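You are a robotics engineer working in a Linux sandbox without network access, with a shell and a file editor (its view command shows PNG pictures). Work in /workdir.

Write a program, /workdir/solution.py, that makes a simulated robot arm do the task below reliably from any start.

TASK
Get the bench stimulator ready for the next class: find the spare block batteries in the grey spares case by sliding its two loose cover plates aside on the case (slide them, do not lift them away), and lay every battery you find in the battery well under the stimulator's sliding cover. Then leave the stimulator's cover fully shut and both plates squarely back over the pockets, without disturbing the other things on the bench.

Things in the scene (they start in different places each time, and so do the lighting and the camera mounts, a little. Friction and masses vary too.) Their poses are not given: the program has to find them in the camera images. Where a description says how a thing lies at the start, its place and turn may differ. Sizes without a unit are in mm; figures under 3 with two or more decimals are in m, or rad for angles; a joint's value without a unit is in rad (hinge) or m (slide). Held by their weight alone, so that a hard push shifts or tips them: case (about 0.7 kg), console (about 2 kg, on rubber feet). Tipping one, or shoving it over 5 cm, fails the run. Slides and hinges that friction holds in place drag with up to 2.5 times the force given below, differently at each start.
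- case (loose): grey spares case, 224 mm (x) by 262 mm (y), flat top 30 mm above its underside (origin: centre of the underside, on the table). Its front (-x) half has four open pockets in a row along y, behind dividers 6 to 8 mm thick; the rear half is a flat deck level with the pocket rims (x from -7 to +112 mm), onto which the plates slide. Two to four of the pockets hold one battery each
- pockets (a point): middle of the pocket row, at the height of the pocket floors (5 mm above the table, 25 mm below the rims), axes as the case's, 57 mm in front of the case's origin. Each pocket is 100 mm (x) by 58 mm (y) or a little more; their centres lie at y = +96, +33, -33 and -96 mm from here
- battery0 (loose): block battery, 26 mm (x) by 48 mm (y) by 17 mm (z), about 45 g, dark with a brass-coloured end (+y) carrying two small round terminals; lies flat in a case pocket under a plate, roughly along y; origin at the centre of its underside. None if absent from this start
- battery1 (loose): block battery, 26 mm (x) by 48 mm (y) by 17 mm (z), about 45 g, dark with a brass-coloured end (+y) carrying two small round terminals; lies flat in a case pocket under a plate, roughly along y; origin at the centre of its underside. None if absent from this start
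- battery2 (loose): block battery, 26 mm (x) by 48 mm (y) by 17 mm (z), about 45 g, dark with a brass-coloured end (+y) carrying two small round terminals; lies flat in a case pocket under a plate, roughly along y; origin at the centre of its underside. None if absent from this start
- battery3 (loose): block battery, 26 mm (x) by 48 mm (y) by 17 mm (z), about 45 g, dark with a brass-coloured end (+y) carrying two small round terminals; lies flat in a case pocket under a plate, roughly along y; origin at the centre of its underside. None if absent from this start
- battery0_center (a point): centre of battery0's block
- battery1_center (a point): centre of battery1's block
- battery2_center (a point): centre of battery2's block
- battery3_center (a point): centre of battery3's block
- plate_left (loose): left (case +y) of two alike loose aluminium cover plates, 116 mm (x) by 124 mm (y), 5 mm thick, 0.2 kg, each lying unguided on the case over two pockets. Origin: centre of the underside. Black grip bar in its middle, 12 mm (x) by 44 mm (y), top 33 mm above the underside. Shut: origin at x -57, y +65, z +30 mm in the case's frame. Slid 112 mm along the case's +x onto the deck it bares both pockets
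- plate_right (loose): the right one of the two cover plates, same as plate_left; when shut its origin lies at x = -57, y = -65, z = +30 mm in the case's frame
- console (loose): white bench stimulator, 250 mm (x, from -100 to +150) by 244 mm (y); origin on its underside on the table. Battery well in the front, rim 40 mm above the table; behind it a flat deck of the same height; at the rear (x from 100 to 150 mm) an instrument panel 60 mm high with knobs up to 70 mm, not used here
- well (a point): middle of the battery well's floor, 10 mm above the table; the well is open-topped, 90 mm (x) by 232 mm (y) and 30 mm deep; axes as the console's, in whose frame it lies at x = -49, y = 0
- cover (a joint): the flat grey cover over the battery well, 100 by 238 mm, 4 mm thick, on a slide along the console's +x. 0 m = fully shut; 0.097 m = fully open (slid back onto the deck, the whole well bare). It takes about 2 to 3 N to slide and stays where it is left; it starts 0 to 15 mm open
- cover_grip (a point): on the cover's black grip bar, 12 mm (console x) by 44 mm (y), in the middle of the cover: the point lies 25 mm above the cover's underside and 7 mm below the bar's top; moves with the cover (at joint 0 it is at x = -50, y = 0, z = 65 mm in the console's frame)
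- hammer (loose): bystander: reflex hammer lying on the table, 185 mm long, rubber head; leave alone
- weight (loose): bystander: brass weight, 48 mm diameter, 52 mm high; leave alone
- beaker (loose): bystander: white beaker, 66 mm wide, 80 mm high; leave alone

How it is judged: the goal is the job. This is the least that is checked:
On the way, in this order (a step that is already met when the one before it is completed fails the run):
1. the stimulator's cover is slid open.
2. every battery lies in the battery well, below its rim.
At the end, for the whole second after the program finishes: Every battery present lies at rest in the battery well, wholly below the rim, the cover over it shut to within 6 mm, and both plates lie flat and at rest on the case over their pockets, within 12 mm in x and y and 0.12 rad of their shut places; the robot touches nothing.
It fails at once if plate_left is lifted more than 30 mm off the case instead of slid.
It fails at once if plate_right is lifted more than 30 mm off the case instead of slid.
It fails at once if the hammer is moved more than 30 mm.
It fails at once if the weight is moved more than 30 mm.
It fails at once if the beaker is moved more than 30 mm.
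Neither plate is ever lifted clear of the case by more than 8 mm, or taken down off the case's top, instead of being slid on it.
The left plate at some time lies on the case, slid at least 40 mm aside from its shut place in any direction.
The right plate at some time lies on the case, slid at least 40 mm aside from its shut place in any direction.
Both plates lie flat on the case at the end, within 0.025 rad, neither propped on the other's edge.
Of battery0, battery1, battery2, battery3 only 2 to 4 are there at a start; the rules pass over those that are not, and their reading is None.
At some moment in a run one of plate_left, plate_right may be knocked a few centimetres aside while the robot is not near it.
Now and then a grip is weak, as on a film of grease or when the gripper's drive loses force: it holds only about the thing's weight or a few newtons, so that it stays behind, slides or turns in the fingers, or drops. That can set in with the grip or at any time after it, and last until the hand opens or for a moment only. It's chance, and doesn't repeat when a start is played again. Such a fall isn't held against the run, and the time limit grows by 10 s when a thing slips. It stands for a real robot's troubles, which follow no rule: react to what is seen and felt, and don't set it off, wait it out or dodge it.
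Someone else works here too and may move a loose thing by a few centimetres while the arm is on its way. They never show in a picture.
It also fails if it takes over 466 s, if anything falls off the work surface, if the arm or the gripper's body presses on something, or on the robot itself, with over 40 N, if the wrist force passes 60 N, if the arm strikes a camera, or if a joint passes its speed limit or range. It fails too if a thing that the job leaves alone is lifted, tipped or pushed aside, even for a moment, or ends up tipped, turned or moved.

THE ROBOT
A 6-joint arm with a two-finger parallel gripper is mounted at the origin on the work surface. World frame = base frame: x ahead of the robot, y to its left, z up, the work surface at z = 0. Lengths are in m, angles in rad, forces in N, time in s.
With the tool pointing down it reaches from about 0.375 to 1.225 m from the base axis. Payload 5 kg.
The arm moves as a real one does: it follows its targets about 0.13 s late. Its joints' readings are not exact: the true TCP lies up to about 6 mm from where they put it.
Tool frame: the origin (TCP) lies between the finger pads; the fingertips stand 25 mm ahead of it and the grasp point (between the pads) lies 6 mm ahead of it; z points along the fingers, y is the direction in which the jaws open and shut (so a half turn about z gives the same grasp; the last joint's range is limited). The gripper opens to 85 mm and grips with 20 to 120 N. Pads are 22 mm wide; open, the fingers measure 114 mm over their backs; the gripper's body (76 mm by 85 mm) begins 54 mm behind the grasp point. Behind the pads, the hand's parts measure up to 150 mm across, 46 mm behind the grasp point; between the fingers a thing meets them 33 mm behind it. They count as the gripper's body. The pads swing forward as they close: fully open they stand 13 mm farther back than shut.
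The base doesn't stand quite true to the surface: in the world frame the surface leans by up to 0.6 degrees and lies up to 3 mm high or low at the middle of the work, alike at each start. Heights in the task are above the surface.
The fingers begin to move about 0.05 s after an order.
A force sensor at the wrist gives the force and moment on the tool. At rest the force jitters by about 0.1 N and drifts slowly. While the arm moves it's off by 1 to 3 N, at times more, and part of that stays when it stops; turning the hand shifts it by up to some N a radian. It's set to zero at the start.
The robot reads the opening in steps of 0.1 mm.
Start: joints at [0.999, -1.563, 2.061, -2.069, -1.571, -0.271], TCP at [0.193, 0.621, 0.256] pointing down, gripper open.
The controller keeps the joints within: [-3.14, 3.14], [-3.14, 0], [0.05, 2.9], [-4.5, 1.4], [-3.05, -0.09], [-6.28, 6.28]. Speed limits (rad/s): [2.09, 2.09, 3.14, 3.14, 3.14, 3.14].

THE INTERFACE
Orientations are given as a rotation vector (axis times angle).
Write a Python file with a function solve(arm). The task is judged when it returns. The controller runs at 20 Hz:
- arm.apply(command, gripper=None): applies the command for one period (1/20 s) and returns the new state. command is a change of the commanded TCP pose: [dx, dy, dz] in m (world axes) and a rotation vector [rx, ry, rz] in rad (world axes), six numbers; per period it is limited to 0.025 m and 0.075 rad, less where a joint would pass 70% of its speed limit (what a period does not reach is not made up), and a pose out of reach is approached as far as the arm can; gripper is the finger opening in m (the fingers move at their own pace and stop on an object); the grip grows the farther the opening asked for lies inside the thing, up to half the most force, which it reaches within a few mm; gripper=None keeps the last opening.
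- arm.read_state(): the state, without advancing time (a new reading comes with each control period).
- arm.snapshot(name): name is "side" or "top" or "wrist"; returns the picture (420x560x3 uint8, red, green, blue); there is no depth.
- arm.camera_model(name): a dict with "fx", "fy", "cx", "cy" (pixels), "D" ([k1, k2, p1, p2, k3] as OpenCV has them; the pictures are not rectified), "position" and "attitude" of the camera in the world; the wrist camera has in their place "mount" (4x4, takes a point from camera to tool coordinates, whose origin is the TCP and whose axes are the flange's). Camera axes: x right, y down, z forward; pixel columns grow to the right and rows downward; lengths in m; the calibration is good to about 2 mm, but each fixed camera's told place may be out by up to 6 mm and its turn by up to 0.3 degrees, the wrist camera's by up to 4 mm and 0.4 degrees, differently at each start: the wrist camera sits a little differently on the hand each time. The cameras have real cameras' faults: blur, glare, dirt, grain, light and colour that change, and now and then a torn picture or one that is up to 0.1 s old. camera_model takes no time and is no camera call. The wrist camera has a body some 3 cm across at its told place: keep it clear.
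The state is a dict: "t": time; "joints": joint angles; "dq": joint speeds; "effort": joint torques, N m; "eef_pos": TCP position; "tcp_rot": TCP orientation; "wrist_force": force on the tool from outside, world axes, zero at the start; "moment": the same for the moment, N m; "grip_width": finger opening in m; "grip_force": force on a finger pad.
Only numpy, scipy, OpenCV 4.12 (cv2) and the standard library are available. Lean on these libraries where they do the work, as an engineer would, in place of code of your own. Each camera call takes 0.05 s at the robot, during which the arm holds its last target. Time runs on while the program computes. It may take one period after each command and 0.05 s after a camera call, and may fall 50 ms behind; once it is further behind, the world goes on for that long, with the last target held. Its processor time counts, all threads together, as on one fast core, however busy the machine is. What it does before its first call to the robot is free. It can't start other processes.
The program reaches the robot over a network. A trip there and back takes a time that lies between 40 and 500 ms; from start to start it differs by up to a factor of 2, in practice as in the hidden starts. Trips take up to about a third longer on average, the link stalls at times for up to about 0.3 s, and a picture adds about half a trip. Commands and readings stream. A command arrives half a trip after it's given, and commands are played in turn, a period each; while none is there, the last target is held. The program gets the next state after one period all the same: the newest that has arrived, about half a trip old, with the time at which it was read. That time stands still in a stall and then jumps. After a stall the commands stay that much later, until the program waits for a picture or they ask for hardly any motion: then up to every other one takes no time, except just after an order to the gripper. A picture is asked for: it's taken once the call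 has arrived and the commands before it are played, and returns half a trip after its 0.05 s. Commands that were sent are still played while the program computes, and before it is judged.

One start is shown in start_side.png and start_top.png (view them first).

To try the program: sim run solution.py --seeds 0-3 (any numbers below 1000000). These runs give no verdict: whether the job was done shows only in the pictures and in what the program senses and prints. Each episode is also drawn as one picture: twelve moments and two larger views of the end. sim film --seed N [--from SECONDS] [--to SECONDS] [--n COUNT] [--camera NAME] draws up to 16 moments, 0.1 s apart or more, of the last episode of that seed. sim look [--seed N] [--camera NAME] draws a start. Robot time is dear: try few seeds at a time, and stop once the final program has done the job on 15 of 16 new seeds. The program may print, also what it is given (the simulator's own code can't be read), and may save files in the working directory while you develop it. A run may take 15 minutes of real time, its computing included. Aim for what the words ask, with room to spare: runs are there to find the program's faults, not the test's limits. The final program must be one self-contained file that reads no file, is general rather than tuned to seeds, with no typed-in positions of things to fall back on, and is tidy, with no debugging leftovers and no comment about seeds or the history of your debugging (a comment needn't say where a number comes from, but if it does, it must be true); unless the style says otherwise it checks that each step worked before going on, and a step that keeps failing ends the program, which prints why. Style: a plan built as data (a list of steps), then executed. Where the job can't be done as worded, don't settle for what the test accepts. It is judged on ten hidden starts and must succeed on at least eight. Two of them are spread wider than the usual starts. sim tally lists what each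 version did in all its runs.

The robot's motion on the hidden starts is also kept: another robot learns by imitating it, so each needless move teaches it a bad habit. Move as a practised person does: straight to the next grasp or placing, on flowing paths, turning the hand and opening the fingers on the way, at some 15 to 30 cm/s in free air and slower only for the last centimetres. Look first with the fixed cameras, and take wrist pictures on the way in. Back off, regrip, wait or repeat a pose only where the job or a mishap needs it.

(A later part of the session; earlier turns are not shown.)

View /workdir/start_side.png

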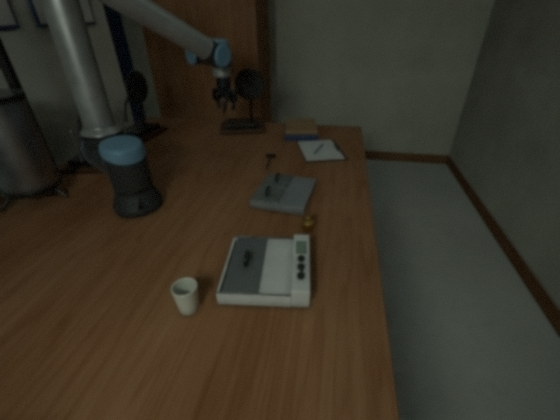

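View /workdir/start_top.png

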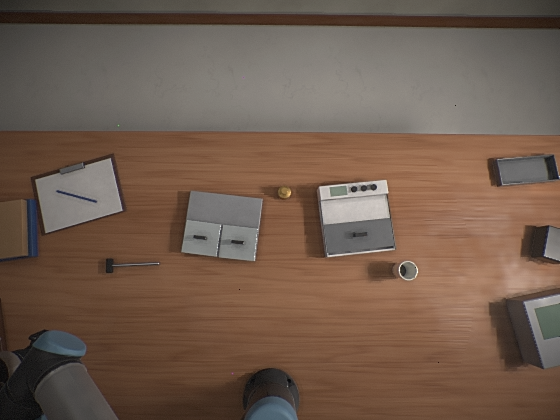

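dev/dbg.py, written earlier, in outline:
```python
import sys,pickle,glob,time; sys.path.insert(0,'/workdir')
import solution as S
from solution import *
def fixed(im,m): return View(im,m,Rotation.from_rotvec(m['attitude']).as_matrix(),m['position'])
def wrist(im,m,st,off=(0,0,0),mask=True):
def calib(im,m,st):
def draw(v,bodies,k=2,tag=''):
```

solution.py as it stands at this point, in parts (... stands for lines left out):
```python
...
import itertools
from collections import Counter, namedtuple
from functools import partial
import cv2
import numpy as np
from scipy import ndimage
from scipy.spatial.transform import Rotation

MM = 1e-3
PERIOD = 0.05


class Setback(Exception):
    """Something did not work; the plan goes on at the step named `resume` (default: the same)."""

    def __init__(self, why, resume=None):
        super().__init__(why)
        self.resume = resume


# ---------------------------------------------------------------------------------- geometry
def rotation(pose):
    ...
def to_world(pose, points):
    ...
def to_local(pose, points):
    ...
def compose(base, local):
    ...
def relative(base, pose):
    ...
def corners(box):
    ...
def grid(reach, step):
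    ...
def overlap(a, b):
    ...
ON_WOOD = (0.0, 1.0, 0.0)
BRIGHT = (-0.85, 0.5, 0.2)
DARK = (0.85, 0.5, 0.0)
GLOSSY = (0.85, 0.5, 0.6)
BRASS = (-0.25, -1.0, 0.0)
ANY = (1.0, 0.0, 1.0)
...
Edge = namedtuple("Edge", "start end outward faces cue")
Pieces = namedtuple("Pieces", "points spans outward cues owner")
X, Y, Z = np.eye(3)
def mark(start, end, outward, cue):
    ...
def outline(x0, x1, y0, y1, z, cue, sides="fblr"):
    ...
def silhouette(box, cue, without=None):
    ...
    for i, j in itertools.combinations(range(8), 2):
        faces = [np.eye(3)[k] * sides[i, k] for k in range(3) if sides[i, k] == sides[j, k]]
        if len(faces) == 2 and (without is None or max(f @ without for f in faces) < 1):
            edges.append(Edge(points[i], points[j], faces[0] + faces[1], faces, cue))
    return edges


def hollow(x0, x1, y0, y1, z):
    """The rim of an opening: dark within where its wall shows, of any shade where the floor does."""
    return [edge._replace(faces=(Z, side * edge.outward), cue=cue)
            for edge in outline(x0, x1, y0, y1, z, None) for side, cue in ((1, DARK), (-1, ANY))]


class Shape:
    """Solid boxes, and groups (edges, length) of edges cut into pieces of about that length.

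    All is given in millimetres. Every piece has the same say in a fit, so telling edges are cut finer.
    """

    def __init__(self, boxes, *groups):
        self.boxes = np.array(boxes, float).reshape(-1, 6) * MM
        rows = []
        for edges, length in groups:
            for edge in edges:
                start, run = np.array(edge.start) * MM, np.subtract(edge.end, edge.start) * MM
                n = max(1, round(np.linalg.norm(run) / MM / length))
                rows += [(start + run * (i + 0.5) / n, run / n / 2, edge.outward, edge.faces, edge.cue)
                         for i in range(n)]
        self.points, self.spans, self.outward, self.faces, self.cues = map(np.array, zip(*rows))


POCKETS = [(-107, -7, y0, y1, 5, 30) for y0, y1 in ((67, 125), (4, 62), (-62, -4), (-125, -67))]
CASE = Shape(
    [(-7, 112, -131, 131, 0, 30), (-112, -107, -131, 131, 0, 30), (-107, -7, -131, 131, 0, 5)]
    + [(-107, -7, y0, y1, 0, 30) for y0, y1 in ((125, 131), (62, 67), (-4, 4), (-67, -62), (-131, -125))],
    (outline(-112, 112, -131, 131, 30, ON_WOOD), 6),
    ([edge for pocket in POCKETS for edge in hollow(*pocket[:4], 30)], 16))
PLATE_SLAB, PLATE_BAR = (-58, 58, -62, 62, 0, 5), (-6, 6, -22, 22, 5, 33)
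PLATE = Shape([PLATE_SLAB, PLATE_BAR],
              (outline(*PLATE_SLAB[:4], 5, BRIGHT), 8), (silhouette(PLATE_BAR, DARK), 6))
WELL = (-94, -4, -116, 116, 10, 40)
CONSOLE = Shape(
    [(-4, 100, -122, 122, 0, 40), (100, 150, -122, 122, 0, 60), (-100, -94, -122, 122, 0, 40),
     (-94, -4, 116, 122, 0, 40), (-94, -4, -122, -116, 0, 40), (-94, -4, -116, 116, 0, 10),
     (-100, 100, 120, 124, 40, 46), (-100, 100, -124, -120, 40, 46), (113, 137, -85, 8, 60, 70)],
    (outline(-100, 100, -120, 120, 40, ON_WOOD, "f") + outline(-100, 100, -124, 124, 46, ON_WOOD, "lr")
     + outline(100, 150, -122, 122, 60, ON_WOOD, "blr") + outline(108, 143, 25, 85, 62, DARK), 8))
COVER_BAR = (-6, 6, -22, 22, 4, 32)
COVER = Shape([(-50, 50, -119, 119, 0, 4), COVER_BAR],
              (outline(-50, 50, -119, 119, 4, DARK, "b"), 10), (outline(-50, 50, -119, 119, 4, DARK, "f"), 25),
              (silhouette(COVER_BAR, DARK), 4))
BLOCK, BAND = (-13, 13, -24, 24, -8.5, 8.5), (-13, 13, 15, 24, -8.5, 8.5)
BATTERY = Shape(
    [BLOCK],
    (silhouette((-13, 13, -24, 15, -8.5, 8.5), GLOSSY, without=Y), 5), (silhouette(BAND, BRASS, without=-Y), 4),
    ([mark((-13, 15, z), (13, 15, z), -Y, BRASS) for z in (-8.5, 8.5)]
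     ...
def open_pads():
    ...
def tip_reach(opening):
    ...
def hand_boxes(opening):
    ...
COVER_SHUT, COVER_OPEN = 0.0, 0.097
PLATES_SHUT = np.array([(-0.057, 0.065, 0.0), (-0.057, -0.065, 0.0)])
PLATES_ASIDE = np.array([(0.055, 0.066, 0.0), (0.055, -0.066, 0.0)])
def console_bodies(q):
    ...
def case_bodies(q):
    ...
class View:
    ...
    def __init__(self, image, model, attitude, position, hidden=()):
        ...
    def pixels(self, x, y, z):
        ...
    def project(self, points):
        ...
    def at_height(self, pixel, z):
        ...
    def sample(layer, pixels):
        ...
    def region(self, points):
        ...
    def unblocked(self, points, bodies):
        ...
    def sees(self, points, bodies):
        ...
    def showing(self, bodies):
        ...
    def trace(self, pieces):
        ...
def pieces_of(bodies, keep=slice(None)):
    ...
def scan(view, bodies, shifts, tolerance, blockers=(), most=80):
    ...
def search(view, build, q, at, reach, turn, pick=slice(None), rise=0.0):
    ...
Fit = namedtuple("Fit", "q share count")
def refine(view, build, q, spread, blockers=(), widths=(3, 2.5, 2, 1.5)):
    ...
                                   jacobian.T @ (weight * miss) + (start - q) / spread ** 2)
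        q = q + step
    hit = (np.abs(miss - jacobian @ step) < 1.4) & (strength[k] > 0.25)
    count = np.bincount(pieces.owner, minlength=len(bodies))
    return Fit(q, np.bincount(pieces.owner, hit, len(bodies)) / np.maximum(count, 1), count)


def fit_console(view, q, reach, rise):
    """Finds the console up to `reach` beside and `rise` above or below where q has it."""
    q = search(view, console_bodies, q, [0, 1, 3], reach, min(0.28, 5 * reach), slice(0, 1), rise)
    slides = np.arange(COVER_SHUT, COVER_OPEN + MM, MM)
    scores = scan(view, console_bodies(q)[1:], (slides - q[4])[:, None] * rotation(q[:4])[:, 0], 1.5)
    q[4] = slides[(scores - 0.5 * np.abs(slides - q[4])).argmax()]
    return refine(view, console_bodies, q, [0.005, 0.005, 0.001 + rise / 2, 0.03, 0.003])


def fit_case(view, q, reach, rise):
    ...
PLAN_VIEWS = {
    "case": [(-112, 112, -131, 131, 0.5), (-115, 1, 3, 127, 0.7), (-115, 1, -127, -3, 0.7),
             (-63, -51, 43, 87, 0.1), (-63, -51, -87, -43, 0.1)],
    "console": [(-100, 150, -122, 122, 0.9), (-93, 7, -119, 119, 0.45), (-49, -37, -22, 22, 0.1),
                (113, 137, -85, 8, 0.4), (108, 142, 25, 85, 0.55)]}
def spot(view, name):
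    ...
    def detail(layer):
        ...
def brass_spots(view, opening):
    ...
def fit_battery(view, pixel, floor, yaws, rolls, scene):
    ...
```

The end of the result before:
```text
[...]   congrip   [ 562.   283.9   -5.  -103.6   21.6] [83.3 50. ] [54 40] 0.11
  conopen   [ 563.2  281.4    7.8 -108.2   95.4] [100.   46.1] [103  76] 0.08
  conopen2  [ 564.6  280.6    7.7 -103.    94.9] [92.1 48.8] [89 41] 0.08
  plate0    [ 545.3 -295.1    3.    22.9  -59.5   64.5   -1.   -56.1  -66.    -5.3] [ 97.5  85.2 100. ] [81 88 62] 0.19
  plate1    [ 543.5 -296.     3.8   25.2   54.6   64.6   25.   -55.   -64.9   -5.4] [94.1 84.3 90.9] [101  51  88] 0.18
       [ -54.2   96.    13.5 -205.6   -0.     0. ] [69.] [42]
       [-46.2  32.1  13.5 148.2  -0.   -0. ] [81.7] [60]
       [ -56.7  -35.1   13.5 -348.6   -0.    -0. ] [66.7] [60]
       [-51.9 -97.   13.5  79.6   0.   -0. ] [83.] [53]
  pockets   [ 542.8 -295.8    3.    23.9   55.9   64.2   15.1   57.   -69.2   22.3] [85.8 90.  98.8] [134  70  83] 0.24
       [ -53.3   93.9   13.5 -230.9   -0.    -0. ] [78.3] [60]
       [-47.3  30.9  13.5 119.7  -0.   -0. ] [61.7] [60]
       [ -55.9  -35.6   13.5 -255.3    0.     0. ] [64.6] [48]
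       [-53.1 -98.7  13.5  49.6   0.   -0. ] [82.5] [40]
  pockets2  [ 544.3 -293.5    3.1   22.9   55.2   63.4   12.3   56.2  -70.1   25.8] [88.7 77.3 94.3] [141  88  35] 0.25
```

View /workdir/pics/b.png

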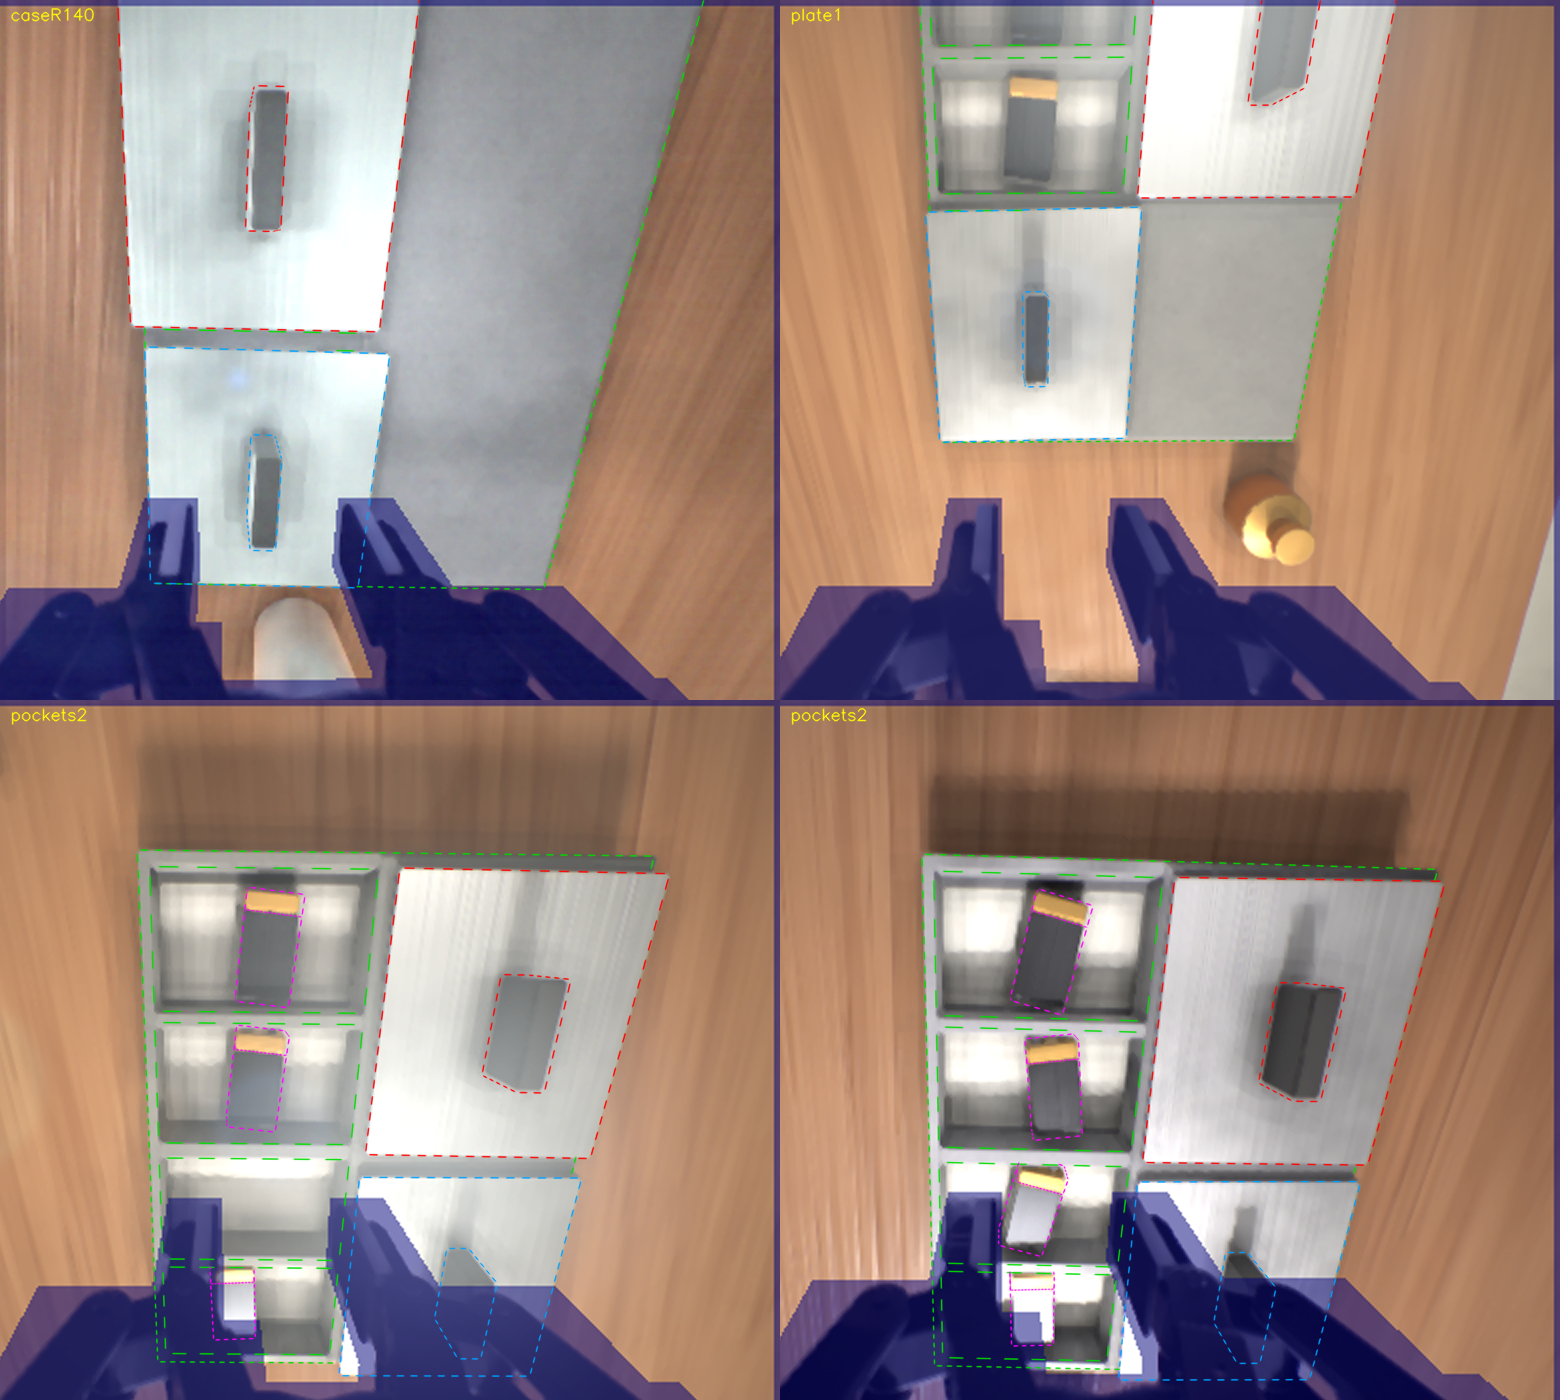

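```bash
cd /workdir; python3 - <<'E'
s=open('solution.py').read()
def between(a,b,new):
    global s
    i=s.index(a); j=s.index(b,i) if b else len(s)
    s=s[:i]+new+s[j:]
s=s.replace('''def hollow(''','''def walls(x0, x1, y0, y1, z, sides="fblr"):
    """Walls standing on the bench: the wood begins at the top edge, or at the foot of a wall that shows."""
    tops, feet = outline(x0, x1, y0, y1, z, ON_WOOD, sides), outline(x0, x1, y0, y1, 0, ON_WOOD, sides)
    return ([edge._replace(faces=(Z, edge.outward)) for edge in tops]
            + [edge._replace(faces=(Z, -edge.outward), cue=ANY) for edge in tops]
            + [edge._replace(faces=(-Z, edge.outward)) for edge in feet])


def hollow(''')
s=s.replace("(outline(-112, 112, -131, 131, 30, ON_WOOD), 6)","(walls(-112, 112, -131, 131, 30), 6)")
s=s.replace('''(outline(-100, 100, -120, 120, 40, ON_WOOD, "f") + outline(-100, 100, -124, 124, 46, ON_WOOD, "lr")
     + outline(100, 150, -122, 122, 60, ON_WOOD, "blr") + outline''','''(walls(-100, 100, -120, 120, 40, "f") + walls(-100, 100, -124, 124, 46, "lr")
     + walls(100, 150, -122, 122, 60, "blr") + outline''')
between('class Setback','\n\n# ----','''class Setback(Exception):
    """Something did not work this time."""
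''')
s+='''

def battery_at(view, pixel, floor, yaw, scene):
    """The battery at a brass spot: tried first lying flat and about along `yaw`, then any way round."""
    fit = fit_battery(view, pixel, floor, yaw + np.arange(-0.4, 0.41, 0.1), [0], scene)
    if fit.share[0] < 0.55:
        other = fit_battery(view, pixel, floor, np.arange(-np.pi, np.pi, 0.15), [0, np.pi / 2], scene)
        if other.share[0] > fit.share[0] + 0.05:
            return other
    return fit


# ------------------------------------------------------------------------------------ motion

FREE, NEAR, SLIDE, GENTLE = 0.28, 0.16, 0.13, 0.06      # speeds, m/s
ACCELERATION = 0.9
TURN_RADIUS = 0.25          # a turn of the hand counts as a move on this radius
TRAVEL_HEIGHT = 0.125       # hand and battery pass over everything on the bench

# A leg of a path: where it ends, how fast, how widely its end is rounded and the fingers' opening on it.
Leg = namedtuple("Leg", "pose speed blend opening", defaults=(FREE, 0.0, None))


def raised(pose, rise):
    return pose + np.array([0, 0, rise, 0])


def trajectory(start, legs):
    """One smooth motion through the legs: the pose and the index of the leg for each period."""
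    scale = np.array([1, 1, 1, TURN_RADIUS])
    nodes = np.array([start] + [leg.pose for leg in legs]) * scale
    points, owners = [nodes[0]], [0]
    for i, leg in enumerate(legs[:-1]):
        before, corner, after = nodes[i:i + 3]
        entry, leave = (corner + (end - corner) * min(share, leg.blend / (np.linalg.norm(end - corner) + 1e-9))
                        for end, share in ((before, 0.5 if i else 0.9), (after, 0.5)))
        for u in np.linspace(0, 1, 41):
            points.append((1 - u) ** 2 * entry + 2 * u * (1 - u) * corner + u ** 2 * leave)
            owners.append(i + (u > 0.5))
    points, owners = np.array(points + [nodes[-1]]), np.array(owners + [len(legs) - 1])
    length = np.append(0, np.cumsum(np.linalg.norm(np.diff(points, axis=0), axis=1)))
    if length[-1] < 0.3 * MM:
        return [(legs[-1].pose, len(legs) - 1)]

    s, ds = np.linspace(0, length[-1], max(5, int(length[-1] / MM)), retstep=True)
    path = np.stack([np.interp(s, length, column) for column in points.T], 1)
    owners = owners[np.searchsorted(length, s).clip(max=len(owners) - 1)]
    bend = np.linalg.norm(np.gradient(np.gradient(path, ds, axis=0), ds, axis=0), axis=1)
    limit = np.minimum(np.array([leg.speed for leg in legs])[owners] ** 2, 1.3 * ACCELERATION / (bend + 1e-6))
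    limit[[0, -1]] = 0
    gain = 2 * ACCELERATION * s
    speed = np.sqrt(np.abs(np.minimum(np.minimum.accumulate(limit - gain) + gain,
                                      np.minimum.accumulate((limit + gain)[::-1])[::-1] - gain)))
    times = np.append(0, np.cumsum(2 * ds / (speed[1:] + speed[:-1])))
    along = np.interp(np.arange(-1, np.ceil(times[-1] / PERIOD) + 3) * PERIOD, times, s)
    along = np.convolve(along, np.ones(3) / 3, "valid")
    poses = np.stack([np.interp(along, s, column) for column in path.T], 1) / scale
    return list(zip(poses, owners[np.searchsorted(s, along).clip(max=len(s) - 1)]))


class Robot:
    """The arm, the gripper and the cameras."""

    def __init__(self, arm):
        self.arm, self.state = arm, arm.read_state()
        self.pose, self.opening = self.measured(), self.state["grip_width"]
        self.cameras = {name: arm.camera_model(name) for name in ("top", "side", "wrist")}
        self.mount_error = np.zeros(3)

    def measured(self):
        jaws = Rotation.from_rotvec(self.state["tcp_rot"]).apply(Y)
        return np.append(self.state["eef_pos"], np.arctan2(jaws[1], jaws[0]))

    def command(self, pose, opening=None):
        change = pose - self.pose
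        order = None if opening == self.opening else opening
        self.state = self.arm.apply([*change[:3], 0.0, 0.0, change[3]], gripper=order)
        self.pose, self.opening = pose, self.opening if order is None else order

    def grip(self, opening):
        """Opens or closes the fingers and gives them the time that takes."""
        for _ in range(3 + round(abs(opening - self.opening) / 0.007)):
            self.command(self.pose, opening)

    def empty(self):
        """Whether the fingers have closed as far as they were told to without meeting anything."""
        return abs(self.state["grip_width"] - self.opening) < 0.3 * MM and self.state["grip_force"] < 1

    def move(self, legs, holding=False, sliding=False):
        """Runs through the legs; stops at a knock or, when holding something, on losing it.

        While sliding, the hand gives way in height so that it only rests on what it slides.
        """
        rest, give = self.state["wrist_force"], 0.0
        for pose, i in trajectory(self.pose, legs):
            self.command(raised(pose, give), legs[i].opening)
            force = self.state["wrist_force"] - rest
            if sliding:
                give += 0.003 * MM * (force[2] - 1.5)
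            if np.linalg.norm(force) > (30 if sliding else 12):
                self.back_off(0.0 if sliding else 0.012)
                raise Setback("the hand ran into something")
            if (holding or sliding) and self.empty():
                raise Setback("the fingers are empty")

    def back_off(self, rise):
        for pose in np.linspace(self.pose, raised(self.measured(), rise), 6)[1:]:
            self.command(pose)

    def fly(self, pose, opening=None, holding=False):
        """Goes to a pose above the things, first rising clear of them."""
        legs = [Leg(pose, opening=opening)]
        if self.pose[2] < TRAVEL_HEIGHT - 0.015:
            rise = TRAVEL_HEIGHT - self.pose[2]
            legs.insert(0, Leg(raised(self.pose, rise), NEAR if holding else FREE, min(0.05, 0.65 * rise)))
        self.move(legs, holding)

    def descend(self, pose, straight, opening=None, holding=False):
        """Goes down to a pose, the last `straight` metres of it vertically."""
        self.move([Leg(raised(pose, straight), NEAR, 0.4 * straight, opening),
                   Leg(raised(pose, 0.012), NEAR), Leg(pose, GENTLE)], holding)

    def fixed_view(self, name):
        model = self.cameras[name]
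        return View(self.arm.snapshot(name), model, Rotation.from_rotvec(model["attitude"]).as_matrix(),
                    model["position"])

    def wrist_view(self, settle=3, masked=True, also_hidden=()):
        for _ in range(settle):
            self.command(self.pose)
        image, self.state = self.arm.snapshot("wrist"), self.arm.read_state()
        model, hand = self.cameras["wrist"], self.measured()
        tool = Rotation.from_rotvec(self.state["tcp_rot"]).as_matrix()
        hidden = [*hand_boxes(self.state["grip_width"]), *also_hidden] if masked else []
        return View(image, model, tool @ model["mount"][:3, :3],
                    to_world(hand, -self.mount_error) + tool @ model["mount"][:3, 3],
                    [to_world(hand, corners(box)) for box in hidden])

    def calibrate(self):
        """Corrects the wrist camera's told place from where it sees the open pads."""
        pads, shifts = open_pads(), grid(0.007, MM)
        for _ in range(3):
            view, hand = self.wrist_view(settle=0, masked=False), self.measured()
            guess = shifts[scan(view, [(pads, hand)], shifts @ rotation(hand).T, 1.5).argmax()]
            fit = refine(view, lambda q: [(pads, compose(hand, [*q, 0]))], guess, [0.003] * 3,
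                         widths=(3, 3, 2, 2, 1.5, 1.5))
            if fit.share[0] > 0.65:
                self.mount_error = fit.q
                return
        print("The pads do not show clearly; going on with the wrist camera's told place.")


# ------------------------------------------------------------------------ grasps and placings

def clearance(points, bodies, above):
    """Distance in plan from each point to the nearest box whose top is higher than `above`."""
    gap = np.full(points.shape[:-1], 0.1)
    for shape, pose in bodies:
        boxes = shape.boxes[shape.boxes[:, 5] + pose[2] > above]
        if len(boxes):
            p = to_local(pose, points)[..., None, :2]
            outside = np.maximum(boxes[:, [0, 2]] - p, p - boxes[:, [1, 3]])
            gap = np.minimum(gap, outside.max(-1).min(-1))
    return gap


def battery_corners(pose):
    return to_world(pose, corners(BLOCK) * MM)


def as_obstacle(battery):
    upright = battery[:4]
    points = to_local(upright, battery_corners(battery)) / MM
    return Shape([np.stack([points.min(0), points.max(0)], 1).ravel()], ([mark(X, Y, Z, ANY)], 1)), upright


def hand_clearance(pose, opening, bodies):
    """The least distance in plan from the pads, the fingers and the rest of the hand to the bodies."""
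    w, tip = opening / 2, pose[2] - tip_reach(opening)
    gaps = []
    for x0, x1, y, bottom in ((w, w + 0.008, 0.011, tip - 0.002), (w + 0.008, w + 0.0145, 0.009, tip + 0.006),
                              (0.0, 0.075, 0.020, pose[2] + 0.038), (0.0, 0.043, 0.040, pose[2] + 0.046)):
        xs, ys = (np.linspace(a, b, 2 + int((b - a) / 0.008)) for a, b in ((x0, x1), (-y, y)))
        points = np.array(list(itertools.product(np.append(-xs, xs), ys, [0.0])))
        gaps.append(clearance(to_world(pose, points), bodies, bottom).min())
    return min(gaps)


Grasp = namedtuple("Grasp", "pose opening width room")


def choose_grasp(battery, bodies, yaw):
    """The grasp from above with most room to spare, preferring the block's middle and its short sides."""
    best, best_score = None, -np.inf
    for axis, width in sorted(zip(rotation(battery).T, (0.026, 0.048, 0.017)), key=lambda pair: pair[1]):
        if abs(axis[2]) > 0.6:
            continue
        turn = yaw + (np.arctan2(axis[1], axis[0]) - yaw + np.pi / 2) % np.pi - np.pi / 2
        middle = np.array([*battery[:2], battery[2] - 0.005 + tip_reach(width), turn])
        for along, rise, spare, aside in itertools.product(
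                (0, 0.007, -0.007, 0.014, -0.014), (0, 0.005), (0.009, 0.007, 0.005, 0.003), (0, 0.002, -0.002)):
            if width > 0.04 and abs(along) > 0.01:
                continue
            cost = 0.2 * abs(along) + 0.4 * rise + 0.1 * abs(aside) + 0.002 * (width > 0.04)
            if spare - abs(aside) - cost <= best_score:
                continue
            pose, opening = compose(middle, [aside, along, rise, 0]), width + 2 * spare
            room = min(hand_clearance(pose, opening, bodies), spare - abs(aside))
            if room - cost > best_score:
                best, best_score = Grasp(pose, opening, width, room), room - cost
    return best


def free_stretches(batteries):
    """The free stretches (y0, y1) of the well, from left to right, between the batteries in it."""
    taken = sorted(((p[:, 1].max(), p[:, 1].min()) for p in map(battery_corners, batteries)), reverse=True)
    ends = [WELL[3] * MM, *itertools.chain(*taken), WELL[2] * MM]
    return list(zip(ends[1::2], ends[0::2]))


def places(stretch, length=0.048):
    return max(0, int((stretch[1] - stretch[0] - 0.002) / (length + 0.003)))


def choose_place(batteries, length, to_come):
    """Where along the well to lay a battery so that those to come, this one included, lie evenly."""
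    for y0, y1 in free_stretches(batteries):
        n = min(to_come, max(places((y0, y1)), min(1, places((y0, y1), length))))
        if n:
            gap = (y1 - y0 - length - (n - 1) * 0.048) / (n + 1)
            return y1 - min(gap, 0.03) - length / 2
    raise Setback("there is no room left in the well")


# ----------------------------------------------------------------------------------- the job

BAR_OPENING, BAR_GRIP = 0.036, 0.0112
SIDES = ("left", "right")


def box_points(box, inset, z):
    """A level grid of points within a box given in millimetres."""
    return np.array(list(itertools.product(np.linspace(box[0] + inset[0], box[1] - inset[0], 6),
                                           np.linspace(box[2] + inset[1], box[3] - inset[1], 6), [z]))) * MM


def within(box, point, margin=0.0):
    return all(box[k] * MM - margin <= point[k // 2] <= box[k + 1] * MM + margin for k in (0, 2))


def plate_corners(place):
    return to_world([*place[:2], 0, place[2]], corners(PLATE_SLAB) * MM)


class Job:
    """What is known of the things, and the actions on them."""

    def __init__(self, arm):
        self.robot = Robot(arm)
        self.console = self.case = None             # parameters, as for console_bodies and case_bodies
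        self.height_known = set()
        self.unseen = set(range(len(POCKETS)))      # pockets not yet looked into
        self.in_case, self.in_well = [], []         # battery poses in the case's and the console's frame
        self.strays, self.lost = [], []             # world poses; places where a battery was last known
        self.checked = False

    # ---- goals

    def located(self):
        return self.case is not None

    def cover_at(self, slide):
        return abs(self.console[4] - slide) < (0.003 if slide == COVER_SHUT else 0.006)

    def plates(self):
        return self.case[4:].reshape(2, 3)

    def plate_clear(self, i):
        """Whether the plate is off every pocket that may still hold a battery."""
        wanted = [pocket for k, pocket in enumerate(POCKETS)
                  if k in self.unseen or any(within(pocket, b, 0.003) for b in self.in_case)]
        return all(overlap(plate_corners(self.plates()[i]), box_points(p, (5, 5), 0)) < 1 for p in wanted)

    def plate_shut(self, i):
        return (np.abs(self.plates()[i] - PLATES_SHUT[i]) < [0.006, 0.006, 0.05]).all()

    def all_stowed(self):
        return not (self.unseen or self.in_case or self.strays or self.lost)

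    # ---- looking

    def scene(self):
        return case_bodies(self.case) + console_bodies(self.console)

    def locate(self):
        """Finds the case and the console with a fixed camera."""
        for camera in ("top", "side"):
            view = self.robot.fixed_view(camera)
            (case_match, case), (console_match, console) = spot(view, "case"), spot(view, "console")
            if min(case_match, console_match) > 0.45 and np.linalg.norm(case[:2] - console[:2]) > 0.2:
                self.robot.calibrate()
                self.console = fit_console(view, np.append(console, 0.007), 0.012, 0.0).q
                self.case = fit_case(view, np.append(case, PLATES_SHUT), 0.012, 0.0).q
                return
        raise Setback("the fixed cameras do not show both the case and the stimulator")

    def look(self, name, fitter, local, opening=None, held=None):
        """Goes to a pose over the case or the console and finds it anew, from higher up if need be."""
        hidden = [] if held is None else [held]
        for rise in (0.0, 0.0, 0.08):
            q = getattr(self, name)
            self.robot.fly(raised(compose(q[:4], local), rise), opening, held is not None)
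            view = self.robot.wrist_view(also_hidden=hidden)
            fit = fitter(view, q, 0.064 + rise / 2, 0.0 if name in self.height_known else 0.005)
            if fit.share[0] > 0.6 and fit.count[0] > 25:
                self.height_known.add(name)
                return view, fit
        raise Setback(f"the wrist camera does not show the {name} clearly")

    def look_at_case(self, local, opening):
        """Updates the case, the plates and the pockets that show; returns which plates showed."""
        view, fit = self.look("case", fit_case, local, opening)
        shown = (fit.share[1:] > 0.55) & (fit.count[1:] > 20)
        self.case = np.append(fit.q[:4], np.where(shown[:, None], fit.q[4:].reshape(2, 3), self.plates()))
        base, bodies = self.case[:4], case_bodies(self.case)
        fits = [battery_at(view, pixel, base[2] + 0.005, base[3], bodies)
                for pixel in brass_spots(view, to_world(base, box_points((-107, -7, -125, 125), (2, 2), 30)))]
        found = [relative(base, f.q) for f in fits if f.share[0] > 0.35]
        for k, pocket in enumerate(POCKETS):
            here = [b for b in found if within(pocket, b, 0.004)]
            if here or view.sees(to_world(base, box_points(pocket, (12, 6), 22)), bodies).mean() > 0.95:
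                self.unseen.discard(k)
                self.in_case = [b for b in self.in_case if not within(pocket, b, 0.004)] + here
        return shown

    def look_at_console(self, local, opening=None, held=None):
        """Updates the console, the cover and the batteries that show in the well."""
        view, fit = self.look("console", fit_console, local, opening, held)
        self.console = np.append(fit.q[:4], fit.q[4] if fit.share[1] > 0.3 else self.console[4])
        if self.in_well and self.cover_at(COVER_OPEN):
            base, bodies = self.console[:4], console_bodies(self.console)
            fits = [battery_at(view, pixel, base[2] + 0.010, base[3], bodies)
                    for pixel in brass_spots(view, to_world(base, box_points(WELL, (2, 2), 40)))]
            found = [relative(base, f.q) for f in fits if f.share[0] > 0.45]
            for battery in list(self.in_well):
                self.in_well = [b for b in self.in_well if b is not battery]
                near = [b for b in found if np.linalg.norm(b[:2] - battery[:2]) < 0.025]
                if near:
                    self.in_well.append(near[0])
                elif view.sees(battery_corners(compose(base, battery)), []).all():
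                    self.lost.append(to_world(base, battery[:3]))
                else:
                    self.in_well.append(battery)
        return view

    # ---- acting

    def slide(self, grip, legs):
        """Takes hold of a grip bar, slides it along the legs and lets go."""
        self.checked = False
        self.robot.descend(grip, 0.034)
        self.robot.grip(BAR_GRIP)
        try:
            self.robot.move(legs, sliding=True)
            self.robot.command(self.robot.pose)
        finally:
            self.robot.grip(BAR_OPENING)

    def slide_cover(self, goal):
        over = [self.console[4] - 0.050, -0.045, 0.150, 0] if self.in_well else [self.console[4] - 0.050, -0.015, 0.125, 0]
        self.look_at_console(over, BAR_OPENING)
        if goal == COVER_SHUT and not self.all_stowed():
            raise Setback("not every battery lies in the well")
        grip, end = (compose(self.console[:4], [slide - 0.050, 0, 0.074, 0])
                     for slide in (self.console[4], min(goal, COVER_OPEN - MM)))
        short = end + (grip - end) * min(1, 0.008 / np.linalg.norm(grip - end))
        self.slide(grip, [Leg(short, SLIDE), Leg(end, GENTLE)])
        self.console[4] = goal
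        if goal == COVER_SHUT:
            self.console[4] = fit_console(self.robot.wrist_view(settle=0), self.console, 0.004, 0.0).q[4]
            if not self.cover_at(goal):
                raise Setback(f"the cover is still {self.console[4] / MM:.0f} mm open")

    def plate_route(self, i, goal):
        """A plate's places on its way: first square in its own lane, unless it nearly is, then along."""
        start = self.plates()[i]
        if (np.abs(start - goal)[1:] < [0.005, 0.05]).all():
            return [start, goal]
        return [start, np.array([start[0] + np.clip(goal[0] - start[0], -0.004, 0.004), *goal[1:]]), goal]

    def route_free(self, i, route):
        other = plate_corners(self.plates()[1 - i])
        return all(overlap(np.vstack([plate_corners(a), plate_corners(b)]), other) < 150
                   for a, b in zip(route, route[1:]))

    def look_at_plate(self, i):
        x, y, _ = self.plates()[i]
        if not self.look_at_case([x, y - 0.025, 0.125, 0], BAR_OPENING)[i]:
            if not self.look_at_case([x, y - 0.045, 0.190, 0], BAR_OPENING)[i]:
                raise Setback(f"the {SIDES[i]} plate does not show clearly")

    def slide_plate(self, i, goals):
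        self.look_at_plate(i)
        if goals is PLATES_SHUT and not self.all_stowed():
            raise Setback("a battery is still in the case")
        route = self.plate_route(i, goals[i])
        if not self.route_free(i, route):
            print(f"The {SIDES[1 - i]} plate is in the way and goes first.")
            i = 1 - i
            self.look_at_plate(i)
            route = self.plate_route(i, goals[i])
            if not self.route_free(i, route):
                route = [route[0], np.array([route[0][0], *goals[i][1:]])]
        grip, *poses = (compose(self.case[:4], [x, y, 0.066, a]) for x, y, a in route)
        self.slide(grip, [Leg(pose, SLIDE, 0.012) for pose in poses])
        self.plates()[i] = route[-1]

    def look_over_pockets(self, opening):
        return self.look_at_case([-0.057, -0.058, 0.175, 0], opening)

    def move_battery(self):
        """Takes one battery to the well."""
        if self.lost:
            raise Setback("a battery is lost")
        if self.unseen:
            self.look_over_pockets(0.044)
        if self.in_case:
            self.lay_down(*self.pick_from_case())

    def pick_from_case(self):
        def nearest():
            if not (self.plate_clear(0) and self.plate_clear(1)):
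                raise Setback("a plate lies over a pocket")
            if not self.in_case:
                raise Setback("the battery is not where it was")
            hand = relative(self.case[:4], self.robot.pose)
            return min(self.in_case, key=lambda b: np.linalg.norm(b[:2] - hand[:2]))

        battery = nearest()
        self.look_at_case([battery[0], battery[1] - 0.020, 0.122, 0], 0.044)
        battery = nearest()
        others = [b for b in self.in_case if b is not battery]
        result = self.pick(compose(self.case[:4], battery), [compose(self.case[:4], b) for b in others])
        self.in_case = others
        return result

    def pick(self, battery, others):
        """Grasps a battery; returns its pose in the hand and the width gripped."""
        grasp = choose_grasp(battery, self.scene() + [as_obstacle(b) for b in others], self.case[3])
        if grasp.room < 0.5 * MM:
            raise Setback("there is no room for the fingers beside the battery")
        self.robot.descend(grasp.pose, 0.045, grasp.opening)
        self.robot.grip(grasp.width - 0.006)
        held = relative(grasp.pose, battery)
        held[0] = 0.0
        return held, grasp.width

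    def lay_down(self, held, width):
        """Carries the battery to the well and lays it beside those already there."""
        robot, to_come = self.robot, 1 + len(self.in_case) + len(self.strays) + len(self.lost)
        points = battery_corners(held)
        length, middle = np.ptp(points[:, 1]), (WELL[0] + WELL[1]) / 2 * MM
        bulk = np.stack([points.min(0) - 0.004, points.max(0) + 0.004], 1).ravel()
        try:
            y = choose_place(self.in_well, length, to_come)
            self.look_at_console([middle, y - 0.012, TRAVEL_HEIGHT, 0], held=bulk)
            y = choose_place(self.in_well, length, to_come)
            place = np.array([middle, y - held[1], WELL[4] * MM + 0.002 - points[:, 2].min(), 0])
            light = robot.state["grip_width"] + (robot.state["grip_force"] / 50 - 0.8) * MM
            robot.descend(compose(self.console[:4], place), 0.05, light, holding=True)
        except Setback:
            if robot.empty():
                self.lost.append(robot.measured()[:3])
            raise
        robot.grip(width + 0.010)
        self.in_well.append(compose(place, held))

    def check(self):
        """Rises clear and looks at both plates."""
        if not self.look_over_pockets(BAR_OPENING).all():
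            raise Setback("the plates do not show clearly")
        self.checked = self.plate_shut(0) and self.plate_shut(1) and self.all_stowed()


# ---------------------------------------------------------------------------------- the plan

# `needs` names earlier steps whose goals must still hold; `tries` bounds how often the step may act.
Step = namedtuple("Step", "name done act needs tries", defaults=((), 6))


def make_plan(job):
    return [
        Step("find the case and the stimulator", job.located, job.locate, tries=3),
        Step("open the cover", partial(job.cover_at, COVER_OPEN), partial(job.slide_cover, COVER_OPEN)),
        Step("slide the left plate aside", partial(job.plate_clear, 0), partial(job.slide_plate, 0, PLATES_ASIDE)),
        Step("slide the right plate aside", partial(job.plate_clear, 1), partial(job.slide_plate, 1, PLATES_ASIDE)),
        Step("lay the batteries in the well", job.all_stowed, job.move_battery,
             needs=("open the cover", "slide the left plate aside", "slide the right plate aside"), tries=16),
        Step("shut the cover", partial(job.cover_at, COVER_SHUT), partial(job.slide_cover, COVER_SHUT),
             needs=("lay the batteries in the well",)),
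        Step("slide the left plate back", partial(job.plate_shut, 0), partial(job.slide_plate, 0, PLATES_SHUT),
             needs=("lay the batteries in the well",)),
        Step("slide the right plate back", partial(job.plate_shut, 1), partial(job.slide_plate, 1, PLATES_SHUT),
             needs=("lay the batteries in the well",)),
        Step("check the plates", lambda: job.checked, job.check,
             needs=("lay the batteries in the well", "slide the left plate back", "slide the right plate back")),
    ]


def execute(plan):
    """Works through the plan, going back to any step that a later one needs and that has come undone."""
    names = [step.name for step in plan]
    index, tried, why = 0, Counter(), {}
    while index < len(plan):
        step = plan[index]
        if step.done():
            index += 1
        elif undone := [name for name in step.needs if not plan[names.index(name)].done()]:
            index = names.index(undone[0])
        elif tried[step.name] == step.tries:
            print(f"Stopped: could not {step.name}: {why.get(step.name, 'it keeps coming undone')}.")
            return False
        else:
            tried[step.name] += 1
            try:
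                step.act()
            except Setback as setback:
                why[step.name] = setback
                print(f"Setback in '{step.name}': {setback}.")
    return True


def solve(arm):
    job = Job(arm)
    if execute(make_plan(job)):
        print(f"Done: {len(job.in_well)} batteries in the well, the cover and both plates shut.")
'''
open('solution.py','w').write(s)
E
cat > dev/wrap.py <<'E'


# ======== development wrapper
import pickle as _pk
np.set_printoptions(precision=1,suppress=True,linewidth=220)
_REC={'pics':[],'log':[],'fits':[]}
class _Arm:
    def __init__(s,a): s.a=a; s.last=None
    def read_state(s): return s.a.read_state()
    def camera_model(s,n): return s.a.camera_model(n)
    def apply(s,c,gripper=None):
        if _HOOK: c,gripper=_HOOK(s,c,gripper)
        st=s.a.apply(c,gripper=gripper); _REC['log'].append((np.array(c),gripper,st)); return st
    def snapshot(s,n):
        im=s.a.snapshot(n); j=_J[0]
        _REC['pics'].append(dict(cam=n,im=im,st=s.a.read_state(),cmd=j.robot.pose.copy(),off=j.robot.mount_error.copy(),tag=_TAG[0],fits=[],
             case=None if j.case is None else j.case.copy(),console=None if j.console is None else j.console.copy())); return im
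_J=[None]; _TAG=['']; _HOOK=None
def _spy(name):
    f=globals()[name]
    def g(view,*a,**k):
        r=f(view,*a,**k)
        if r is not None: _REC['pics'][-1]['fits'].append((name,tuple(r)))
        return r
    globals()[name]=g
for _n in('fit_case','fit_console','battery_at','fit_held','find_stray'):
    if _n in globals(): _spy(_n)
_mp=make_plan
def make_plan(job):
    _J[0]=job
    def w(st):
        def act():
            _TAG[0]=st.name; _REC.setdefault('steps',[]).append((job.robot.state['t'],st.name)); st.act()
        return st._replace(act=act)
    return [w(s) for s in _mp(job)]
_solve=solve
def solve(arm):
    a=_Arm(arm)
    try: _solve(a)
    finally:
        _REC['ms']={n:arm.camera_model(n) for n in('top','side','wrist')}; j=_J[0]
        key=int(abs(_REC['ms']['top']['position'][0])*1e7)
        print('key',key,'cover',j.console[4]*1e3 if j.console is not None else None,'plates',(j.plates()-PLATES_SHUT).ravel()*1e3 if j.case is not None else None)
        print('well',[(b[:4]*1e3).round().tolist() for b in j.in_well])
        _pk.dump(_REC,open('/workdir/data/r_%d.pkl'%key,'wb'))
E
cat > dev/run.sh <<'E'
cd /workdir; cat solution.py dev/wrap.py $2 > dev/w.py; sim run dev/w.py --seeds $1
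E
cat > dev/rep.py <<'E'
import sys; sys.path.insert(0,'/workdir/dev')
from dbg import *
R=pickle.load(open(f'/workdir/data/r_{sys.argv[1]}.pkl','rb')); ms=R['ms']; ims=[]
sel=eval(sys.argv[2]) if len(sys.argv)>2 else None
for i,p in enumerate(R['pics']):
    st=p['st']; b=[]
    print(i,p['cam'],'t=%.1f'%st['t'],p['tag'],'err',(st['eef_pos']-p['cmd'][:3])*1e3,'w %.1f F %.0f'%(st['grip_width']*1e3,st['grip_force']))
    for n,(q,sh,c) in p['fits']:
        print('      ',n,q*1e3,(sh*100).round(),c)
        b+=case_bodies(q) if n=='fit_case' else console_bodies(q) if n=='fit_console' else [(BATTERY,q)]
    if p['cam']=='wrist' and i>1 and (sel is None or i in sel):
        v=wrist(p['im'],ms['wrist'],st,p['off']); k=1 if sel is None else 2
        im=draw(v,b,k,f'{i} '+p['tag'])
        ims.append(im[:370,130:560] if sel is None else im[:740,260:1120])
mosaic(ims,4 if sel is None else 2,'/workdir/pics/a.png')
E
python3 dev/t6.py | grep -A6 4196680; bash dev/run.sh 4-5
```

```text
p1_4196680 [-2.  -0.8 -0.2] [1.]
 top [482.3 133.5  -0.2 -31.1   8.2] [100. 100.] [ 450.7 -311.3   -0.7  140.7  -58.7   68.3   -6.6  -54.4  -64.1  -24. ] [ 96.5  97.7 100. ]
  con200    [489.  121.9   6.9 -26.2   8. ] [88.7 67.1] [115  70] 0.14
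  con140    [489.5 121.8   6.3 -28.4   8. ] [87.2 65.1] [94 63] 0.12
  case200   [ 456.3 -323.     3.9  134.8  -59.8   65.9   -2.9  -54.5  -66.1   -7.2] [90.9 88.  83. ] [110  83  53] 0.22
  caseL140  [ 456.7 -323.1    3.7  134.6  -59.9   66.2   -6.1  -54.7  -66.3  -12.6] [93.1 80.3 77.3] [101  71  22] 0.18
  caseR140  [ 456.  -324.9    3.4  132.3  -59.6   67.9   -2.1  -54.   -65.4   -8.9] [90.9 80.6 77.5] [66 72 71] 0.22
seed 4: ran (27.63 s, 0.99 s of it while the program computed)
  peaks (forces smoothed over 0.04 s; joint_speed as a share of its limit): {'wrist_N': 11.41, 'joint_speed': 0.37}
  printed:
    Setback in 'lay the batteries in the well': the fingers are empty.
    Setback in 'lay the batteries in the well': a battery is lost.
    Setback in 'lay the batteries in the well': a battery is lost.
    Setback in 'lay the batteries in the well': a battery is lost.
    Setback in 'lay the batteries in the well': a battery is lost.
    Setback in 'lay the batteries in the well': a battery is lost.
    Setback in 'lay the batteries in the well': a battery is lost.
    Setback in 'lay the batteries in the well': a battery is lost.
    Setback in 'lay the batteries in the well': a battery is lost.
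    Setback in 'lay the batteries in the well': a battery is lost.
    Setback in 'lay the batteries in the well': a battery is lost.
    Setback in 'lay the batteries in the well': a battery is lost.
    Setback in 'lay the batteries in the well': a battery is lost.
    Setback in 'lay the batteries in the well': a battery is lost.
    Setback in 'lay the batteries in the well': a battery is lost.
    Setback in 'lay the batteries in the well': a battery is lost.
    Stopped: could not lay the batteries in the well: a battery is lost.
    key 4207229 cover 97.0 plates [113.3   2.3   2.8 111.3  -0.4   3.1]
    well []
seed 5: ran (88.42 s, 2.23 s of it while the program computed)
  peaks (forces smoothed over 0.04 s; joint_speed as a share of its limit): {'wrist_N': 9.96, 'joint_speed': 0.27}; upsets: ['plate_right knocked at 56.1 s']
  printed:
    Setback in 'lay the batteries in the well': the hand ran into something.
    Setback in 'slide the right plate back': a battery is still in the case.
    Setback in 'shut the cover': the cover is still 3 mm open.
    Done: 2 batteries in the well, the cover and both plates shut.
    key 4296242 cover 0.6773177156250807 plates [-1.2  2.1  4.5 -0.1  1.2 -2.2]
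    well [[-50.0, 60.0, 18.0, 15.0], [-49.0, -18.0, 18.0, 91.0]]
seed 4 drawn, picture: /workdir/pics/film_7_4.png
seed 5 drawn, picture: /workdir/pics/film_7_5.png
2 run
```

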